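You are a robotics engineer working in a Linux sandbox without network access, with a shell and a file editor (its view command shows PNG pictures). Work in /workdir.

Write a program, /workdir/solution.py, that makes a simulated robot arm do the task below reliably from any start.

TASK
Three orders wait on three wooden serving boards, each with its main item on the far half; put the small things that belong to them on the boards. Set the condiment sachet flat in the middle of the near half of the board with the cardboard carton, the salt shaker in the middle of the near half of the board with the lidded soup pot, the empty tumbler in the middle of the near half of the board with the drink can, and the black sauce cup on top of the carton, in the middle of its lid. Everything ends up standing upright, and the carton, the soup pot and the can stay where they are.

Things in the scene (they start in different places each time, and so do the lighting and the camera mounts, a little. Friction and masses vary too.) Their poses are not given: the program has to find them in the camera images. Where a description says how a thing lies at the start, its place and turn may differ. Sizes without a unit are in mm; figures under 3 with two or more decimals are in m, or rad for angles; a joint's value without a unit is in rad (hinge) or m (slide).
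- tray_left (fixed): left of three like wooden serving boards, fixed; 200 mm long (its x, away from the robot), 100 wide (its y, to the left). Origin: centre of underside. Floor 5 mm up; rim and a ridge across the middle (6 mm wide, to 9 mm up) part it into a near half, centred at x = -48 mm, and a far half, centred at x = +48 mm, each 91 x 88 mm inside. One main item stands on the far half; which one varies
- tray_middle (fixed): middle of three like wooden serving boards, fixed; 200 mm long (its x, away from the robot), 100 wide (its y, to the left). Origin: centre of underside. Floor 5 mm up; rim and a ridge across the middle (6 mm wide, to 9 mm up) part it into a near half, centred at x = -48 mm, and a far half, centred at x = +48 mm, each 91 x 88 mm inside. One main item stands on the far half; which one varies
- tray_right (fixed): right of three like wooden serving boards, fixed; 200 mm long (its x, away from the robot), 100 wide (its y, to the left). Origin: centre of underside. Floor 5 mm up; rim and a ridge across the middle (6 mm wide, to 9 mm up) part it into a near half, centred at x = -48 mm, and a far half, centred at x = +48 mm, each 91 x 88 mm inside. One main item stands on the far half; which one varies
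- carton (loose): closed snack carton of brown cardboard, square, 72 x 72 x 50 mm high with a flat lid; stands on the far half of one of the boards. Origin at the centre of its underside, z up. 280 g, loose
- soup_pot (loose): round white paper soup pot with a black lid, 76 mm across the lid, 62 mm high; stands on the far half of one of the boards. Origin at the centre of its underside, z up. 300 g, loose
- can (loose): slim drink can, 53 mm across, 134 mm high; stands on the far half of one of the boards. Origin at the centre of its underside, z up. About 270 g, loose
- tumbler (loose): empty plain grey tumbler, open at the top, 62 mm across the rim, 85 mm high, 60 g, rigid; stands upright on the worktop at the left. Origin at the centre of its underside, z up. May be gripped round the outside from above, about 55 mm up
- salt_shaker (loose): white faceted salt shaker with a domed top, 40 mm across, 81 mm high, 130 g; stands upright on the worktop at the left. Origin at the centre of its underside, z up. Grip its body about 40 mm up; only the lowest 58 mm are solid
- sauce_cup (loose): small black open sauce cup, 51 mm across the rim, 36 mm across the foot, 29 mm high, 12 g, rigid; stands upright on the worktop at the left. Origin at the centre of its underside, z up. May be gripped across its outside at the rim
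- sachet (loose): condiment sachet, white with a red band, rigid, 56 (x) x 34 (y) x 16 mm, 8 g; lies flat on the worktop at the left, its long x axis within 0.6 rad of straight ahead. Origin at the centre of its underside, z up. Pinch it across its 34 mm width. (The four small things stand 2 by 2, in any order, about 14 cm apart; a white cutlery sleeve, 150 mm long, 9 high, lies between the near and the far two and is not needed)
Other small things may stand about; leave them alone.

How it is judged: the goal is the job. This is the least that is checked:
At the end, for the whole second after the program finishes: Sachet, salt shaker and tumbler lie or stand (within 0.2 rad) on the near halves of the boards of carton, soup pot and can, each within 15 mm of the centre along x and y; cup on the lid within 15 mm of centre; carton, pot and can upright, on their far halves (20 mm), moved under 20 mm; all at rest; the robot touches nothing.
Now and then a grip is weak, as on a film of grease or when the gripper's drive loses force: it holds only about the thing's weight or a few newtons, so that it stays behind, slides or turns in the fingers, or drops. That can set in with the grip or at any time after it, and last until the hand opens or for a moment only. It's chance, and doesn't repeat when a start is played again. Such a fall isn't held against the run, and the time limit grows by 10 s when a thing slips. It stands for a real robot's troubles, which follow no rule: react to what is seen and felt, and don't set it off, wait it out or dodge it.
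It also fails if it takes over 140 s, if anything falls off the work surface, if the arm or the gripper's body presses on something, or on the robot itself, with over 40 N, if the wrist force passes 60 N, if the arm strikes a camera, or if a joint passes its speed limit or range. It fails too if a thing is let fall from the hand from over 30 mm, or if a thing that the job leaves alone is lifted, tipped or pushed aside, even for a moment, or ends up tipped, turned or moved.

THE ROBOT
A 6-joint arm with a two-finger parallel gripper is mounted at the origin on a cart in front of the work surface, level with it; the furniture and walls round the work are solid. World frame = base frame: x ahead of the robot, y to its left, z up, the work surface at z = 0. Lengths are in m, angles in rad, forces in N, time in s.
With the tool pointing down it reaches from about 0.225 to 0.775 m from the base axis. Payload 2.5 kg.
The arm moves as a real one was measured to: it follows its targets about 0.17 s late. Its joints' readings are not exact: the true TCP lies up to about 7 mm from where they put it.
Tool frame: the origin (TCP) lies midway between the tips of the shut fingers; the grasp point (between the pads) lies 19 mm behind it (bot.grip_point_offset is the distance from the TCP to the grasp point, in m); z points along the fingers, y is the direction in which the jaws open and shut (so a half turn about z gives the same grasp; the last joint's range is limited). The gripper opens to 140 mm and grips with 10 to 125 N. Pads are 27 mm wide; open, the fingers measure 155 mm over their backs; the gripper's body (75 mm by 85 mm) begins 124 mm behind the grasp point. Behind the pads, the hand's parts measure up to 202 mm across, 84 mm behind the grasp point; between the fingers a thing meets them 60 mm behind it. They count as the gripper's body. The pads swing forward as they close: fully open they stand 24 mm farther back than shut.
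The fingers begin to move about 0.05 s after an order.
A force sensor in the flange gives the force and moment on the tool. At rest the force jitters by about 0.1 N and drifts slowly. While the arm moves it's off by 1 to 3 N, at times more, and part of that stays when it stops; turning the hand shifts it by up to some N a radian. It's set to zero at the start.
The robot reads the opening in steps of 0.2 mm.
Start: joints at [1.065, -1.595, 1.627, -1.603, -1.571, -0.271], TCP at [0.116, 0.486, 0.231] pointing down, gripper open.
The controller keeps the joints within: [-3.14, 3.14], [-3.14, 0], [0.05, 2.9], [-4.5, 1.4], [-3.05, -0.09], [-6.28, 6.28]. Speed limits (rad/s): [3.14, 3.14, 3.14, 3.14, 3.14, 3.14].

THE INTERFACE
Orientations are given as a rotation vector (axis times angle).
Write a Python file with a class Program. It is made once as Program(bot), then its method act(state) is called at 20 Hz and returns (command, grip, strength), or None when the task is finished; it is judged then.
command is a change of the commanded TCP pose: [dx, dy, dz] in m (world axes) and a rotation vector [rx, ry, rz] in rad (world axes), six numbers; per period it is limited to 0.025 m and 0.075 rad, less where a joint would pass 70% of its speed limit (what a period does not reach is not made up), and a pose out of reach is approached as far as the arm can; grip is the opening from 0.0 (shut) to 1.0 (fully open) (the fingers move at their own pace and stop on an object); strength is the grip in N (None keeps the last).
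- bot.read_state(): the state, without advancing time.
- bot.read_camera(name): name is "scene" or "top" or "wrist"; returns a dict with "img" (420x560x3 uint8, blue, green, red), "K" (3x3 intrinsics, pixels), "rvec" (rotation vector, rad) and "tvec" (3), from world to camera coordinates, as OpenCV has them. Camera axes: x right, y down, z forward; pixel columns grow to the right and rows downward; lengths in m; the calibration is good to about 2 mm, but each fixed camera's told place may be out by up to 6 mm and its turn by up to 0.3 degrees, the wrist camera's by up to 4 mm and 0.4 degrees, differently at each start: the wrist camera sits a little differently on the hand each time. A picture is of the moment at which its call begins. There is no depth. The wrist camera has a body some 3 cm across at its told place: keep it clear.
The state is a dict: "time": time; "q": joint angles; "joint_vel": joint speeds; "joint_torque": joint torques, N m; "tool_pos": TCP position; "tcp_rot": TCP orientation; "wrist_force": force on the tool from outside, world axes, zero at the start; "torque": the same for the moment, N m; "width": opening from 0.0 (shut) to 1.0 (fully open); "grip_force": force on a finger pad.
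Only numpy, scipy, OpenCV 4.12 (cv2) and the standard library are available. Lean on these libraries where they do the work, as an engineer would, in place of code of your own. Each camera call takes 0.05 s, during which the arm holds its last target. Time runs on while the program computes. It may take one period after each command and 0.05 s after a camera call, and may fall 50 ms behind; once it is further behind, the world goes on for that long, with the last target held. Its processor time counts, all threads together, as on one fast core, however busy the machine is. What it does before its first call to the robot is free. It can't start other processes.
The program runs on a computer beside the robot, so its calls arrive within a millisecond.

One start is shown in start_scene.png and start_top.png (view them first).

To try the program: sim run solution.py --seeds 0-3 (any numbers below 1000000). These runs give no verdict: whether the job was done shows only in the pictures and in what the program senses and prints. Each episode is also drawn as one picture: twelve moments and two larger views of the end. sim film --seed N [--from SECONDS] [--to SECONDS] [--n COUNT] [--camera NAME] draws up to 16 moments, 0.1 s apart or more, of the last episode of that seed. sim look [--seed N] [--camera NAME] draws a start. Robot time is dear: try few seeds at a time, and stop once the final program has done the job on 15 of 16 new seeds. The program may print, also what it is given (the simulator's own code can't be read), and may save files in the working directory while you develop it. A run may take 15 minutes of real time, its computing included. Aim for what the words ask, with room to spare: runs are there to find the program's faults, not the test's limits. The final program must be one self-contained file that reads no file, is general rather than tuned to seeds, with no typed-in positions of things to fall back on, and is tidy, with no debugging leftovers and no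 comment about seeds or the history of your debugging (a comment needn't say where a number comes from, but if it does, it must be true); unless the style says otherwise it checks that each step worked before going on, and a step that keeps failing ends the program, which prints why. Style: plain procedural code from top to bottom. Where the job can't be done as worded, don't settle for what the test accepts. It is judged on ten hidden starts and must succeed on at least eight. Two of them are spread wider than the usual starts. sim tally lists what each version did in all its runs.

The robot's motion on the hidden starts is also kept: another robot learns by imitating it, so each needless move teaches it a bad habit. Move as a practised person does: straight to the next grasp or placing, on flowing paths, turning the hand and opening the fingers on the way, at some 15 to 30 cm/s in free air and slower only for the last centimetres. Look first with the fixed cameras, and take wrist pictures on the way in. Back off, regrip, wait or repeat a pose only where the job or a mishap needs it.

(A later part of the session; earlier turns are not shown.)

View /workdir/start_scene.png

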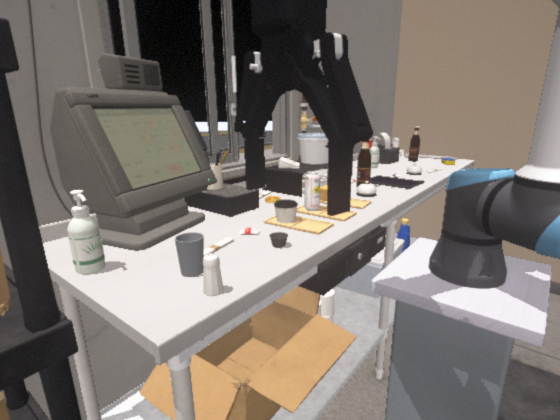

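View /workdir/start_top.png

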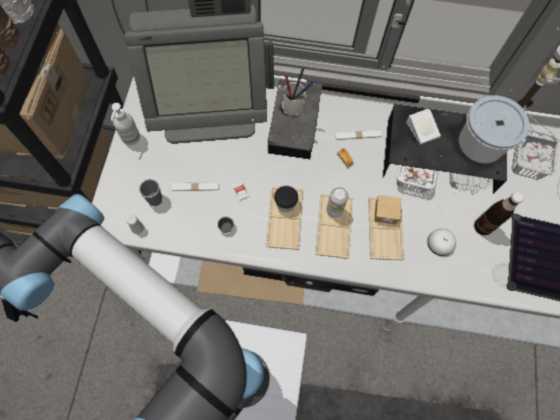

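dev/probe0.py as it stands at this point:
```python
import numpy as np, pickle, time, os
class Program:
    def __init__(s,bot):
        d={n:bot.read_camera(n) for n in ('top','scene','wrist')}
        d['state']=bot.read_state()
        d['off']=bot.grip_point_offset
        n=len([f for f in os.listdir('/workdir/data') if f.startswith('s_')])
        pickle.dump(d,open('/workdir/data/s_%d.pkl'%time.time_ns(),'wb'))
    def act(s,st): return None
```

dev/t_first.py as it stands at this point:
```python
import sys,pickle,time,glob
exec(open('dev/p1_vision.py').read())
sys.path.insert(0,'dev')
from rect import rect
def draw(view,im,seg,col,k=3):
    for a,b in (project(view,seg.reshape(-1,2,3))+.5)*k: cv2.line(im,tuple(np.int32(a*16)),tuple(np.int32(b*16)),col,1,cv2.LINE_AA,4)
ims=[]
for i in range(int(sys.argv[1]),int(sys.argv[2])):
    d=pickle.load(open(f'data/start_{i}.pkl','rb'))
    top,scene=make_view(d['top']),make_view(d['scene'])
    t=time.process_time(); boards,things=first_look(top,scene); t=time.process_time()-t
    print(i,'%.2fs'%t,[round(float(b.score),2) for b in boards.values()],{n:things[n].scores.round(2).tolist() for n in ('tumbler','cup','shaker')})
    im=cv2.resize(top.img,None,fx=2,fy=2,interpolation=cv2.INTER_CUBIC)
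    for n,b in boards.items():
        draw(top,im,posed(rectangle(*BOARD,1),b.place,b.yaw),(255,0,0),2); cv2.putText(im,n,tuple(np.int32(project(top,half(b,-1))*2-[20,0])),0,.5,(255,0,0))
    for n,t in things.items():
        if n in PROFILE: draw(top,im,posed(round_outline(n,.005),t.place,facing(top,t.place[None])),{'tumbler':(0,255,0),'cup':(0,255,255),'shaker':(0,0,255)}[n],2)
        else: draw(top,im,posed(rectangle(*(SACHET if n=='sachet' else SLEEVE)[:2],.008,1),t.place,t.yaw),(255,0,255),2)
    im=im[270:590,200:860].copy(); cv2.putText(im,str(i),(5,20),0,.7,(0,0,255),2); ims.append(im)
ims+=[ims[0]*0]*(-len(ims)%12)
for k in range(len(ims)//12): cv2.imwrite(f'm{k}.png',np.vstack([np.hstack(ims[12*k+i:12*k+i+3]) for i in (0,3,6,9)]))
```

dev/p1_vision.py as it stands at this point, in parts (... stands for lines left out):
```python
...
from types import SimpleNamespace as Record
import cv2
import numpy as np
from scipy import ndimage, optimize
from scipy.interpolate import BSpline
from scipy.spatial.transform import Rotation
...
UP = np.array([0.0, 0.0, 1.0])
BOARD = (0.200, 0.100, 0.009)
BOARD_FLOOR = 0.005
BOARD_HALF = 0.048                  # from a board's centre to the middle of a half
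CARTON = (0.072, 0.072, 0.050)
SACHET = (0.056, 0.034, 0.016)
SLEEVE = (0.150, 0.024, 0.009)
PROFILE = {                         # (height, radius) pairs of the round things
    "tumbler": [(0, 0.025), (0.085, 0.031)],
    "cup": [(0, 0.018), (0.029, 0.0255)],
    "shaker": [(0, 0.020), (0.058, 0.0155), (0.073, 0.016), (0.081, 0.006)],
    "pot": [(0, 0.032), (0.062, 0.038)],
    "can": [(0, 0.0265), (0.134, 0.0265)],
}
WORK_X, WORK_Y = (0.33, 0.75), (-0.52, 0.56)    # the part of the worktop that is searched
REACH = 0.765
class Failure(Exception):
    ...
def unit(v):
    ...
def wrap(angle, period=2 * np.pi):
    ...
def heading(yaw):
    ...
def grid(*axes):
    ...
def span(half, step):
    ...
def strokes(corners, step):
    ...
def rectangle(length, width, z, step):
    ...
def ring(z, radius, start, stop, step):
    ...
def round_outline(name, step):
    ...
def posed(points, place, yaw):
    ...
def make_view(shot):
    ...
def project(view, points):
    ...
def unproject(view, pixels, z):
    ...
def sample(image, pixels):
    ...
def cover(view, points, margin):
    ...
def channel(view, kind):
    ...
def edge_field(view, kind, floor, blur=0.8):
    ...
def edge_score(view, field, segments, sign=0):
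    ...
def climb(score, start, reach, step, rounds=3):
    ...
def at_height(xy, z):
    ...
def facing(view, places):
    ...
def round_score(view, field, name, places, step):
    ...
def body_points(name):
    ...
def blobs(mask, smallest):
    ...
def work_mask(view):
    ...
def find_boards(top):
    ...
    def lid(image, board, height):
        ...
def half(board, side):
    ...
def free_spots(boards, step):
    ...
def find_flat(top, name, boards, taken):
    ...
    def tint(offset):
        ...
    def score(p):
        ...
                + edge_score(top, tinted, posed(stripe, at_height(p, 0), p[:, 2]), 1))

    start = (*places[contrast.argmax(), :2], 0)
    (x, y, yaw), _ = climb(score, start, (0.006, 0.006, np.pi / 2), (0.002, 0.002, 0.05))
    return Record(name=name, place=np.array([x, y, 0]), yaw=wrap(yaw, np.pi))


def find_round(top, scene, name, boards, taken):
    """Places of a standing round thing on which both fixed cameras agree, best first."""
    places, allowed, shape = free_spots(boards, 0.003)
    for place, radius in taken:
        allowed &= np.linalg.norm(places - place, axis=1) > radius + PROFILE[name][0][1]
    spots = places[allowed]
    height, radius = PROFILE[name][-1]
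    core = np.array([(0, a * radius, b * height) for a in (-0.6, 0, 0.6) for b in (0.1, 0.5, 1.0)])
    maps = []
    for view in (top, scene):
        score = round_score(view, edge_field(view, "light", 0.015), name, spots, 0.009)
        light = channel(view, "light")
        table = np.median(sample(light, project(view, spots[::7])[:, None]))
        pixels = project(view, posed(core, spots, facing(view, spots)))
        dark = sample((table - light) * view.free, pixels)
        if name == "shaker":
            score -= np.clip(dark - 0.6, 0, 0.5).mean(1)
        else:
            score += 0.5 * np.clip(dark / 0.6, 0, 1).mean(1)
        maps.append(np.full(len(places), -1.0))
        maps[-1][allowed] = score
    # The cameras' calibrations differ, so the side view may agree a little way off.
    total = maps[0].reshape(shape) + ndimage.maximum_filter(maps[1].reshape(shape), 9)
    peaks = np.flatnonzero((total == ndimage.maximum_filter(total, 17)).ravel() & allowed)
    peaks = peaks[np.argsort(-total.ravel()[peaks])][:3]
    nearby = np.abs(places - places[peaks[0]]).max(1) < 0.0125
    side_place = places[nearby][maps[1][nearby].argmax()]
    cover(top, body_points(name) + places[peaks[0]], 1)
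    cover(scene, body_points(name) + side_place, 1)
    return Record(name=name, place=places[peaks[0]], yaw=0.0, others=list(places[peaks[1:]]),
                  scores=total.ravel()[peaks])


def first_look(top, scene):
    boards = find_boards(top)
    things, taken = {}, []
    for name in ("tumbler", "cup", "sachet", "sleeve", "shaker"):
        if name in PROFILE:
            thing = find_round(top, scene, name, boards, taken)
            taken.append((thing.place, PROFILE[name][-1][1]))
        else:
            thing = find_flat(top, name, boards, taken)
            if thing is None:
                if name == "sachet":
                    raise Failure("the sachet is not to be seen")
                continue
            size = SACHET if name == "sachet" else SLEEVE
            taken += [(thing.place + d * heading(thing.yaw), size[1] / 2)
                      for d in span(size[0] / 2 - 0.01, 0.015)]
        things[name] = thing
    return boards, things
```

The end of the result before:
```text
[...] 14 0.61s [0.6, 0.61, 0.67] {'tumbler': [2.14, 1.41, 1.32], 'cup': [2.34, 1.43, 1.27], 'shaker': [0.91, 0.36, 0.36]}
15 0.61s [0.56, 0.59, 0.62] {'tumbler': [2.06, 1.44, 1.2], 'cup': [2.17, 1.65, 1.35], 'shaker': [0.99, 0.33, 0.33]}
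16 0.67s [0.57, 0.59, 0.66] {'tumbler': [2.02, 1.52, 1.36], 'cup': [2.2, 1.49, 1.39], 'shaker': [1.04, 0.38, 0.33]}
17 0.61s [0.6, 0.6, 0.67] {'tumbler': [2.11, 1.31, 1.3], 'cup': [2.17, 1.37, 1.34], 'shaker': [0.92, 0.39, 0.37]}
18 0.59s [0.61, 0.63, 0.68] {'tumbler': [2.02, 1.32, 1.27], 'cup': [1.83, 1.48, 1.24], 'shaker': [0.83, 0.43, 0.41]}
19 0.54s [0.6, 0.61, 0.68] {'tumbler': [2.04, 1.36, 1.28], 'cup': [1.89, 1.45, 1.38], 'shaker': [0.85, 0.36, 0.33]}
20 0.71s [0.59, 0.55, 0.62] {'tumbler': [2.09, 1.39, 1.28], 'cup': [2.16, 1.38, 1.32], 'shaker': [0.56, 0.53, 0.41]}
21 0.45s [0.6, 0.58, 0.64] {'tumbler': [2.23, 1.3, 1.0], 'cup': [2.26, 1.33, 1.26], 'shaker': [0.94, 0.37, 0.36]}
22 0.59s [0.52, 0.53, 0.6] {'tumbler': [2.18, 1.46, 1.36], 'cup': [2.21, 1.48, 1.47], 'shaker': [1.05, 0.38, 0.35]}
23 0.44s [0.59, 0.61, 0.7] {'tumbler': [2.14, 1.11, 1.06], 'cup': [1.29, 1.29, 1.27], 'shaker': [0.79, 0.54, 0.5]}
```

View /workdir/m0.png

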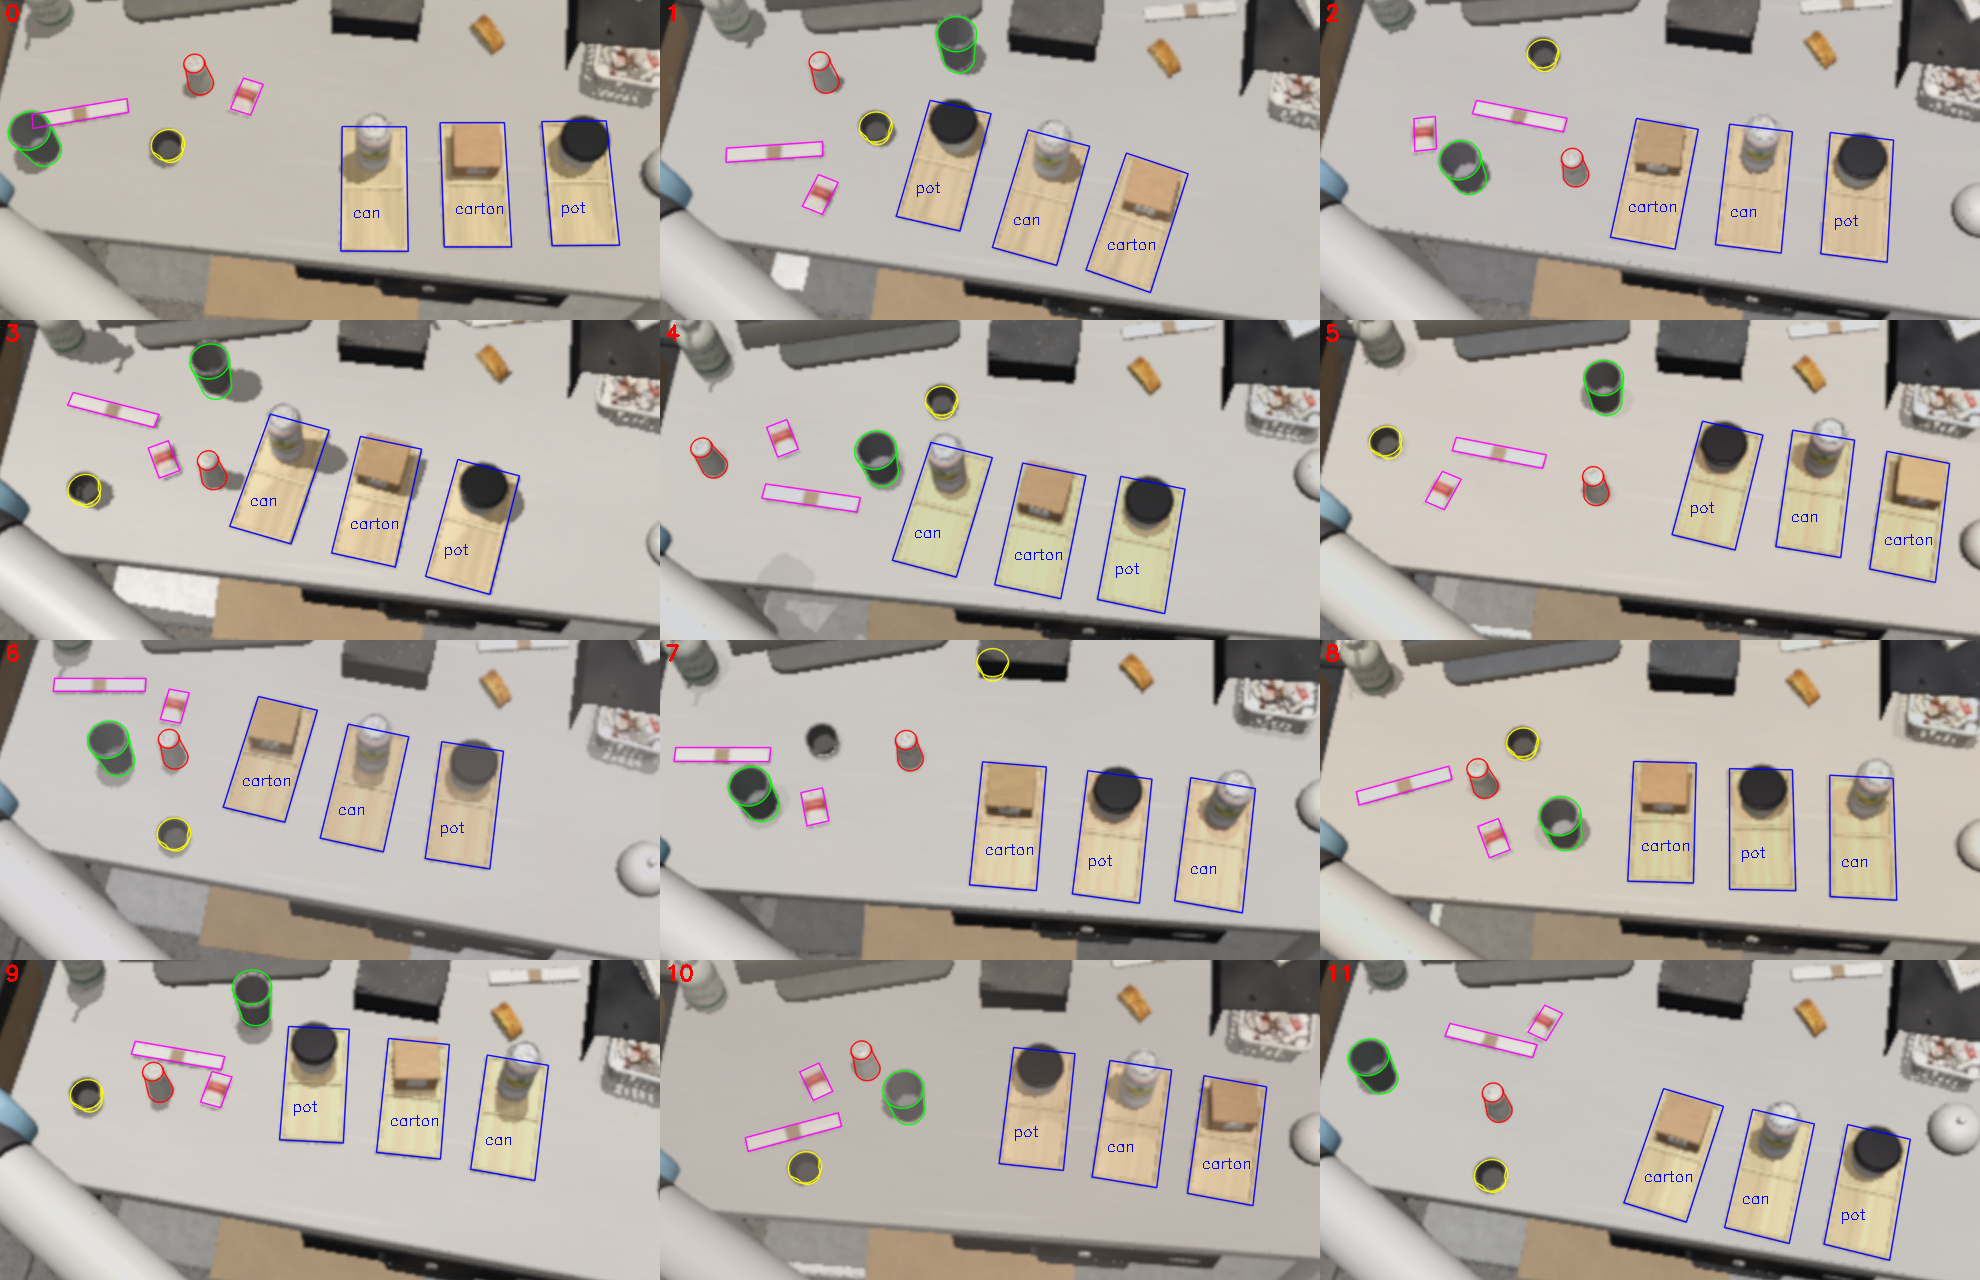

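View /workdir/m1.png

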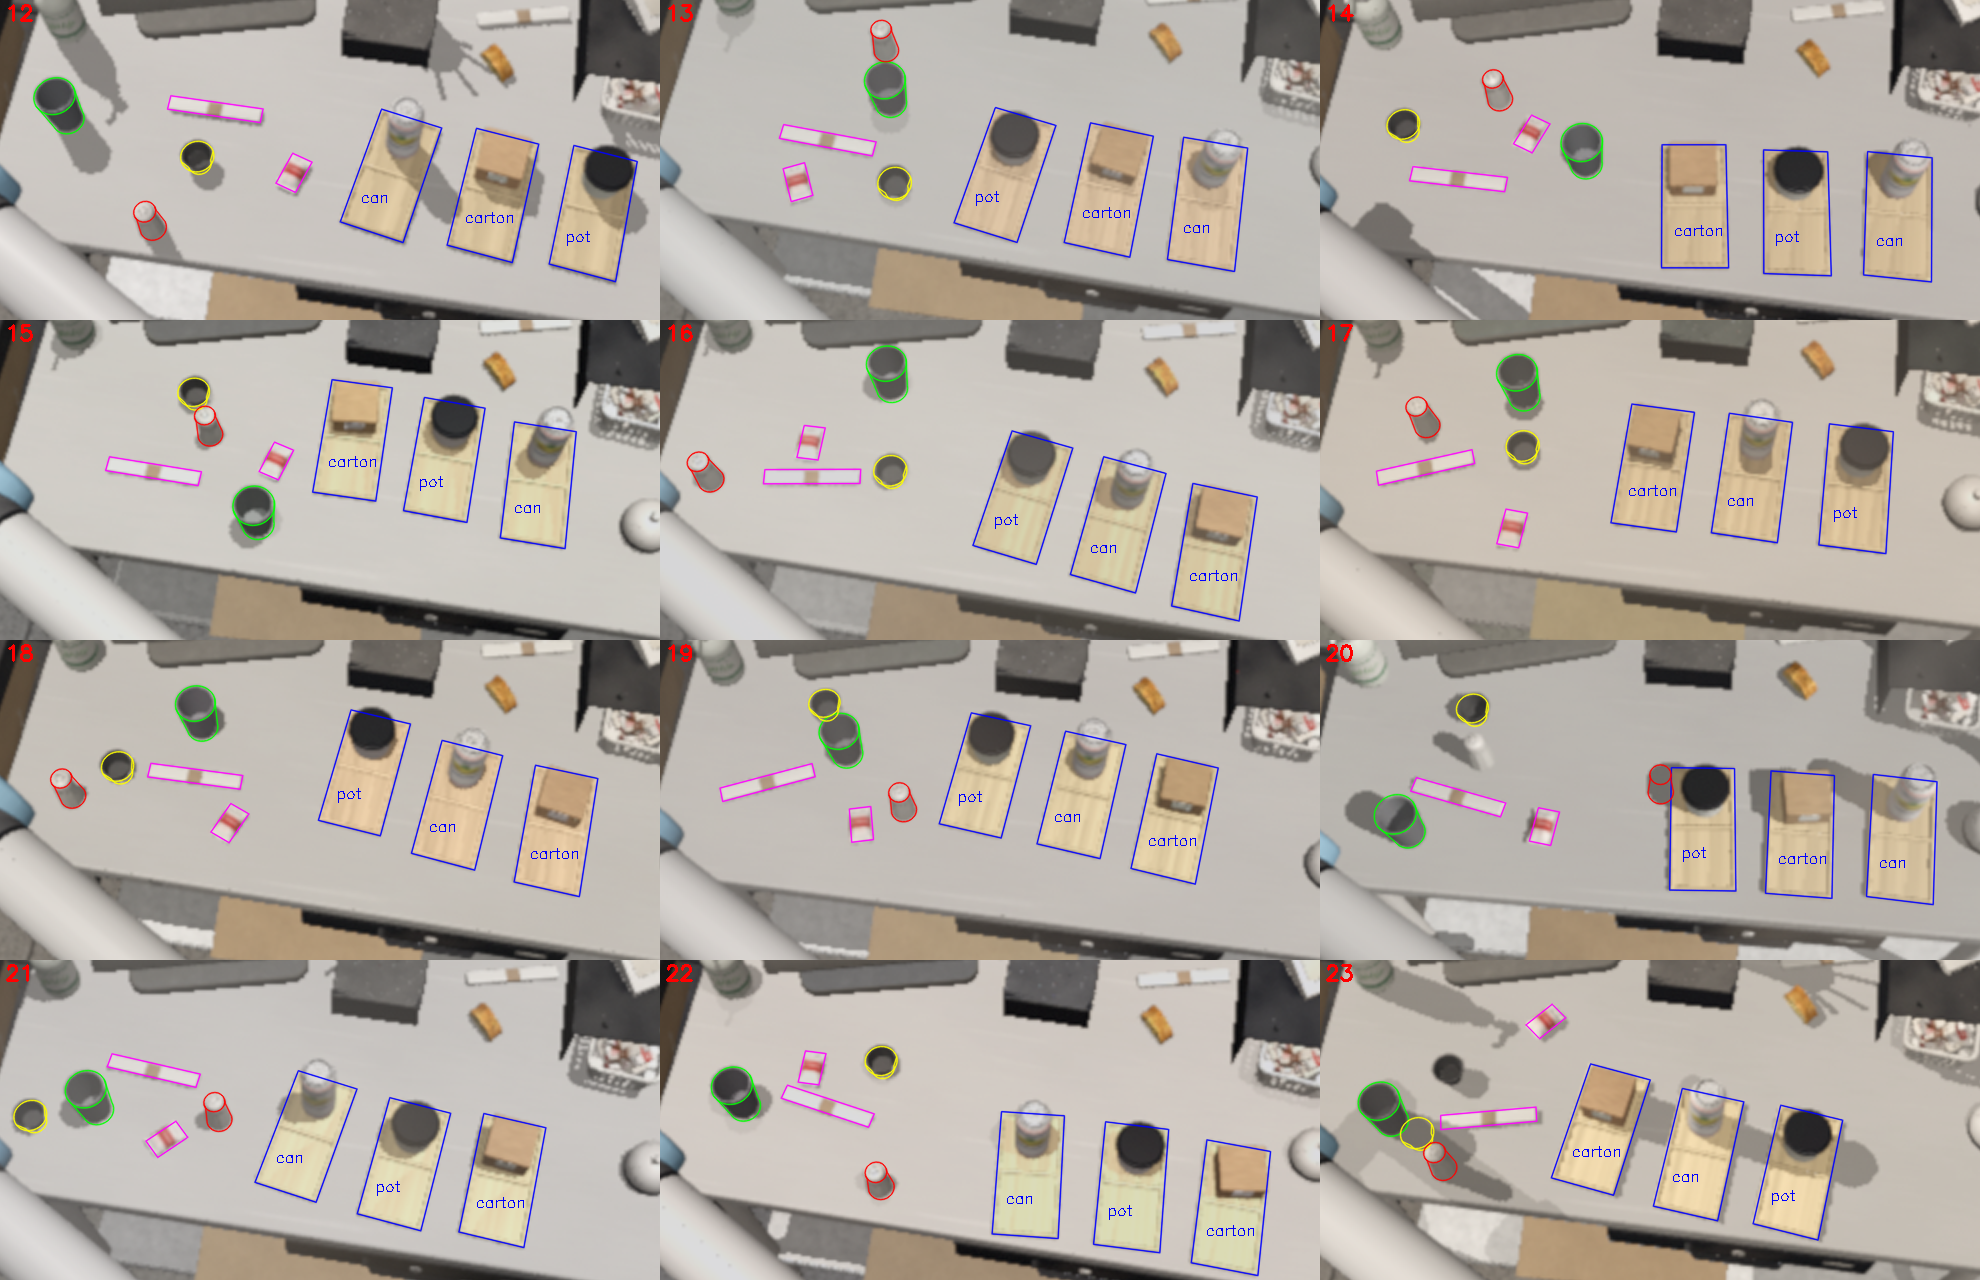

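```bash
cd /workdir; python3 - <<'E'
s=open('dev/p1_vision.py').read()
a=s.index('def find_round');b=s.index('def first_look')
s=s[:a]+'''def likeness(view, name, spots, from_above):
    """How much each spot looks like the standing thing, and the share of it that is in view."""
    height, radius = PROFILE[name][-1]
    width = max(r for _, r in PROFILE[name])
    light, yaw = channel(view, "light"), facing(view, spots)
    table = np.median(sample(light, project(view, spots[::7])[:, None]))

    def seen(image, points):
        return sample(image, project(view, posed(points, spots, yaw)))

    core = grid([0], span(0.6 * width, 0.6 * width), np.array([0.1, 0.5, 0.9]) * height)
    dark = seen((table - light) * view.free, core)
    score = round_score(view, edge_field(view, "light", 0.015), name, spots, 0.009)
    if name == "shaker":
        score -= np.clip(dark - 0.6, 0, 0.5).mean(1)
        if from_above:
            dome = seen(light, ring(height - 0.004, 0.008, 0, 2 * np.pi, 0.008)[:, 0])
            around = seen(light, ring(height - 0.004, 0.024, 0, 2 * np.pi, 0.015)[:, 0])
            score += 0.25 * np.clip((np.median(dome, 1) - np.median(around, 1)) / 0.08, -1, 1)
    else:
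        score += 0.5 * np.clip(dark / 0.8, 0, 1).mean(1)
        if from_above:
            around = seen((table - light) * view.free, ring(height / 2, radius + 0.3 * height + 0.01,
                                                            0, 2 * np.pi, 0.02)[:, 0])
            score -= 0.5 * np.clip(around / 0.8, 0, 1).mean(1)
    return score, seen(view.free, core).mean(1)


def find_round(top, scene, name, boards, taken):
    """A standing round thing, where the two fixed cameras agree best."""
    places, allowed, shape = free_spots(boards, 0.003)
    for place, radius in taken:
        allowed &= np.linalg.norm(places - place, axis=1) > radius + PROFILE[name][0][1]
    above, side, shown = np.zeros((3, len(places)))
    above[allowed], _ = likeness(top, name, places[allowed], True)
    side[allowed], shown[allowed] = likeness(scene, name, places[allowed], False)
    # The cameras' calibrations differ, so the side view may agree a little way off.
    # What is hidden from the side is judged from above alone.
    total = (above * (1 + 0.5 * (1 - shown))).reshape(shape) + ndimage.maximum_filter(side.reshape(shape), 9)
    peaks = np.flatnonzero((total == ndimage.maximum_filter(total, 17)).ravel() & allowed)
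    peaks = peaks[np.argsort(-total.ravel()[peaks])][:3]
    nearby = np.abs(places - places[peaks[0]]).max(1) < 0.0125
    cover(top, body_points(name) + places[peaks[0]], 1)
    cover(scene, body_points(name) + places[nearby][side[nearby].argmax()], 1)
    return Record(name=name, place=places[peaks[0]], yaw=0.0, others=list(places[peaks[1:]]),
                  scores=total.ravel()[peaks])


'''+s[b:]
open('dev/p1_vision.py','w').write(s)
E
sim run dev/probe0.py --seeds 24-47 | grep -c ran; i=24; for f in $(ls data/s_*.pkl); do mv $f data/start_$i.pkl; i=$((i+1)); done
python3 dev/t_first.py 0 48
```

View /workdir/m2.png

View /workdir/m3.png

```text
24
0 0.96s [0.52, 0.61, 0.71] {'tumbler': [2.02, 1.2, 1.08], 'cup': [2.15, 1.27, 1.25], 'shaker': [1.09, 0.72, 0.65]}
1 0.59s [0.61, 0.62, 0.7] {'tumbler': [1.87, 0.96, 0.78], 'cup': [2.18, 0.93, 0.92], 'shaker': [1.01, 0.56, 0.55]}
2 0.70s [0.61, 0.63, 0.69] {'tumbler': [2.16, 1.09, 1.06], 'cup': [2.08, 1.23, 1.14], 'shaker': [1.15, 0.61, 0.56]}
3 0.57s [0.59, 0.56, 0.62] {'tumbler': [1.65, 0.97, 0.96], 'cup': [2.09, 0.97, 0.86], 'shaker': [0.62, 0.62, 0.6]}
4 0.63s [0.56, 0.55, 0.6] {'tumbler': [2.03, 1.19, 0.79], 'cup': [1.99, 1.17, 0.93], 'shaker': [1.11, 0.61, 0.57]}
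5 0.84s [0.54, 0.59, 0.62] {'tumbler': [2.09, 1.24, 1.08], 'cup': [2.23, 1.32, 1.17], 'shaker': [1.06, 0.63, 0.62]}
6 0.59s [0.59, 0.59, 0.68] {'tumbler': [2.17, 1.01, 0.78], 'cup': [2.16, 0.92, 0.78], 'shaker': [1.18, 0.76, 0.59]}
7 0.88s [0.59, 0.58, 0.68] {'tumbler': [2.21, 1.24, 1.2], 'cup': [1.64, 1.31, 1.26], 'shaker': [1.2, 0.62, 0.61]}
8 0.85s [0.57, 0.58, 0.66] {'tumbler': [1.96, 1.03, 0.86], 'cup': [1.66, 1.16, 1.11], 'shaker': [0.96, 0.6, 0.58]}
9 0.65s [0.54, 0.59, 0.6] {'tumbler': [1.79, 0.99, 0.98], 'cup': [2.12, 1.16, 0.9], 'shaker': [1.22, 0.63, 0.62]}
10 0.93s [0.61, 0.61, 0.67] {'tumbler': [1.79, 1.2, 1.03], 'cup': [2.15, 1.3, 1.08], 'shaker': [1.06, 0.66, 0.54]}
11 0.86s [0.6, 0.6, 0.7] {'tumbler': [2.21, 1.08, 0.98], 'cup': [2.25, 1.41, 1.3], 'shaker': [1.3, 0.64, 0.51]}
12 0.91s [0.57, 0.63, 0.63] {'tumbler': [1.99, 1.08, 1.07], 'cup': [2.22, 1.24, 1.16], 'shaker': [0.87, 0.69, 0.64]}
13 0.77s [0.61, 0.6, 0.65] {'tumbler': [2.06, 1.1, 1.01], 'cup': [2.14, 1.08, 1.01], 'shaker': [1.0, 0.61, 0.6]}
14 0.90s [0.6, 0.61, 0.67] {'tumbler': [1.94, 1.2, 1.06], 'cup': [2.27, 1.25, 1.09], 'shaker': [1.15, 0.6, 0.59]}
15 0.78s [0.56, 0.59, 0.62] {'tumbler': [2.03, 1.17, 1.05], 'cup': [2.12, 1.46, 1.13], 'shaker': [1.25, 0.58, 0.52]}
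16 0.81s [0.57, 0.59, 0.66] {'tumbler': [1.89, 1.24, 1.1], 'cup': [2.09, 1.31, 1.15], 'shaker': [1.09, 0.68, 0.51]}
17 0.69s [0.6, 0.6, 0.67] {'tumbler': [1.97, 1.05, 0.96], 'cup': [2.08, 1.2, 0.91], 'shaker': [1.07, 0.61, 0.59]}
18 0.89s [0.61, 0.63, 0.68] {'tumbler': [1.89, 1.06, 1.01], 'cup': [1.75, 1.31, 1.03], 'shaker': [0.94, 0.64, 0.59]}
19 0.63s [0.6, 0.61, 0.68] {'tumbler': [1.9, 1.11, 1.1], 'cup': [1.8, 1.29, 0.87], 'shaker': [0.97, 0.56, 0.53]}
20 0.93s [0.59, 0.55, 0.62] {'tumbler': [1.97, 1.2, 1.12], 'cup': [2.1, 1.12, 1.12], 'shaker': [0.98, 0.64, 0.61]}
21 0.76s [0.6, 0.58, 0.64] {'tumbler': [2.14, 1.03, 0.89], 'cup': [2.16, 1.17, 1.08], 'shaker': [1.02, 0.75, 0.62]}
22 0.97s [0.52, 0.53, 0.6] {'tumbler': [2.13, 1.23, 1.1], 'cup': [2.17, 1.29, 1.29], 'shaker': [1.12, 0.58, 0.56]}
23 0.74s [0.59, 0.61, 0.7] {'tumbler': [2.01, 0.93, 0.8], 'cup': [1.8, 1.05, 0.92], 'shaker': [1.12, 0.65, 0.65]}
24 1.09s [0.6, 0.62, 0.69] {'tumbler': [1.94, 1.26, 1.13], 'cup': [2.2, 1.29, 1.28], 'shaker': [1.2, 0.6, 0.56]}
25 0.73s [0.58, 0.6, 0.62] {'tumbler': [1.89, 1.16, 1.04], 'cup': [2.15, 1.28, 1.09], 'shaker': [1.1, 0.6, 0.56]}
26 0.70s [0.58, 0.6, 0.64] {'tumbler': [1.83, 1.06, 1.05], 'cup': [2.22, 1.23, 1.12], 'shaker': [1.01, 0.67, 0.67]}
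27 0.83s [0.53, 0.57, 0.58] {'tumbler': [2.12, 1.19, 1.11], 'cup': [2.06, 1.15, 1.14], 'shaker': [1.15, 0.63, 0.53]}
28 0.77s [0.58, 0.63, 0.65] {'tumbler': [2.07, 1.05, 0.96], 'cup': [2.18, 1.07, 0.91], 'shaker': [1.04, 0.68, 0.5]}
29 0.61s [0.59, 0.62, 0.67] {'tumbler': [2.05, 0.99, 0.82], 'cup': [2.11, 0.97, 0.95], 'shaker': [1.09, 0.72, 0.52]}
30 0.89s [0.62, 0.63, 0.71] {'tumbler': [1.79, 1.07, 1.06], 'cup': [2.04, 1.22, 1.15], 'shaker': [1.16, 0.63, 0.52]}
31 0.68s [0.59, 0.6, 0.61] {'tumbler': [2.17, 1.04, 0.9], 'cup': [2.04, 1.23, 0.79], 'shaker': [1.04, 0.72, 0.61]}
32 0.79s [0.57, 0.61, 0.65] {'tumbler': [2.24, 1.04, 1.01], 'cup': [2.21, 1.2, 1.07], 'shaker': [0.85, 0.63, 0.5]}
33 0.67s [0.57, 0.6, 0.59] {'tumbler': [2.14, 1.12, 1.06], 'cup': [2.2, 1.18, 0.92], 'shaker': [0.83, 0.58, 0.58]}
34 0.71s [0.59, 0.6, 0.69] {'tumbler': [1.87, 1.07, 1.0], 'cup': [1.96, 1.15, 0.91], 'shaker': [0.9, 0.59, 0.57]}
35 0.67s [0.56, 0.55, 0.63] {'tumbler': [2.08, 1.05, 0.89], 'cup': [2.07, 1.23, 1.0], 'shaker': [0.97, 0.66, 0.59]}
36 0.56s [0.6, 0.62, 0.59] {'tumbler': [2.05, 1.03, 0.98], 'cup': [2.16, 1.13, 0.92], 'shaker': [1.18, 0.58, 0.55]}
37 0.81s [0.59, 0.6, 0.67] {'tumbler': [2.1, 1.21, 1.11], 'cup': [2.22, 1.28, 1.19], 'shaker': [1.05, 0.66, 0.56]}
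38 1.02s [0.58, 0.58, 0.63] {'tumbler': [1.98, 1.19, 1.02], 'cup': [2.31, 1.18, 1.16], 'shaker': [1.18, 0.54, 0.54]}
39 0.74s [0.58, 0.57, 0.59] {'tumbler': [1.98, 1.11, 1.07], 'cup': [1.99, 1.17, 1.15], 'shaker': [1.11, 0.59, 0.58]}
40 0.68s [0.61, 0.6, 0.64] {'tumbler': [1.98, 1.12, 0.88], 'cup': [2.01, 0.91, 0.9], 'shaker': [1.01, 0.71, 0.61]}
41 0.91s [0.62, 0.62, 0.65] {'tumbler': [2.23, 1.11, 0.97], 'cup': [2.09, 1.07, 1.07], 'shaker': [1.3, 0.58, 0.52]}
42 0.83s [0.59, 0.61, 0.66] {'tumbler': [2.06, 1.12, 1.06], 'cup': [2.21, 1.28, 1.12], 'shaker': [1.17, 0.64, 0.56]}
43 0.87s [0.59, 0.59, 0.62] {'tumbler': [2.18, 1.13, 1.07], 'cup': [2.09, 1.22, 1.19], 'shaker': [1.02, 0.63, 0.56]}
44 0.69s [0.61, 0.62, 0.69] {'tumbler': [1.97, 1.05, 1.02], 'cup': [2.21, 1.2, 0.88], 'shaker': [0.97, 0.75, 0.69]}
45 0.75s [0.61, 0.64, 0.72] {'tumbler': [1.92, 1.13, 1.01], 'cup': [2.26, 1.27, 0.85], 'shaker': [0.82, 0.67, 0.63]}
46 0.75s [0.55, 0.59, 0.66] {'tumbler': [2.03, 1.12, 1.02], 'cup': [2.2, 1.28, 1.05], 'shaker': [1.06, 0.69, 0.63]}
47 0.46s [0.52, 0.61, 0.61] {'tumbler': [2.01, 1.08, 0.74], 'cup': [2.23, 0.96, 0.73], 'shaker': [1.11, 0.59, 0.55]}
```

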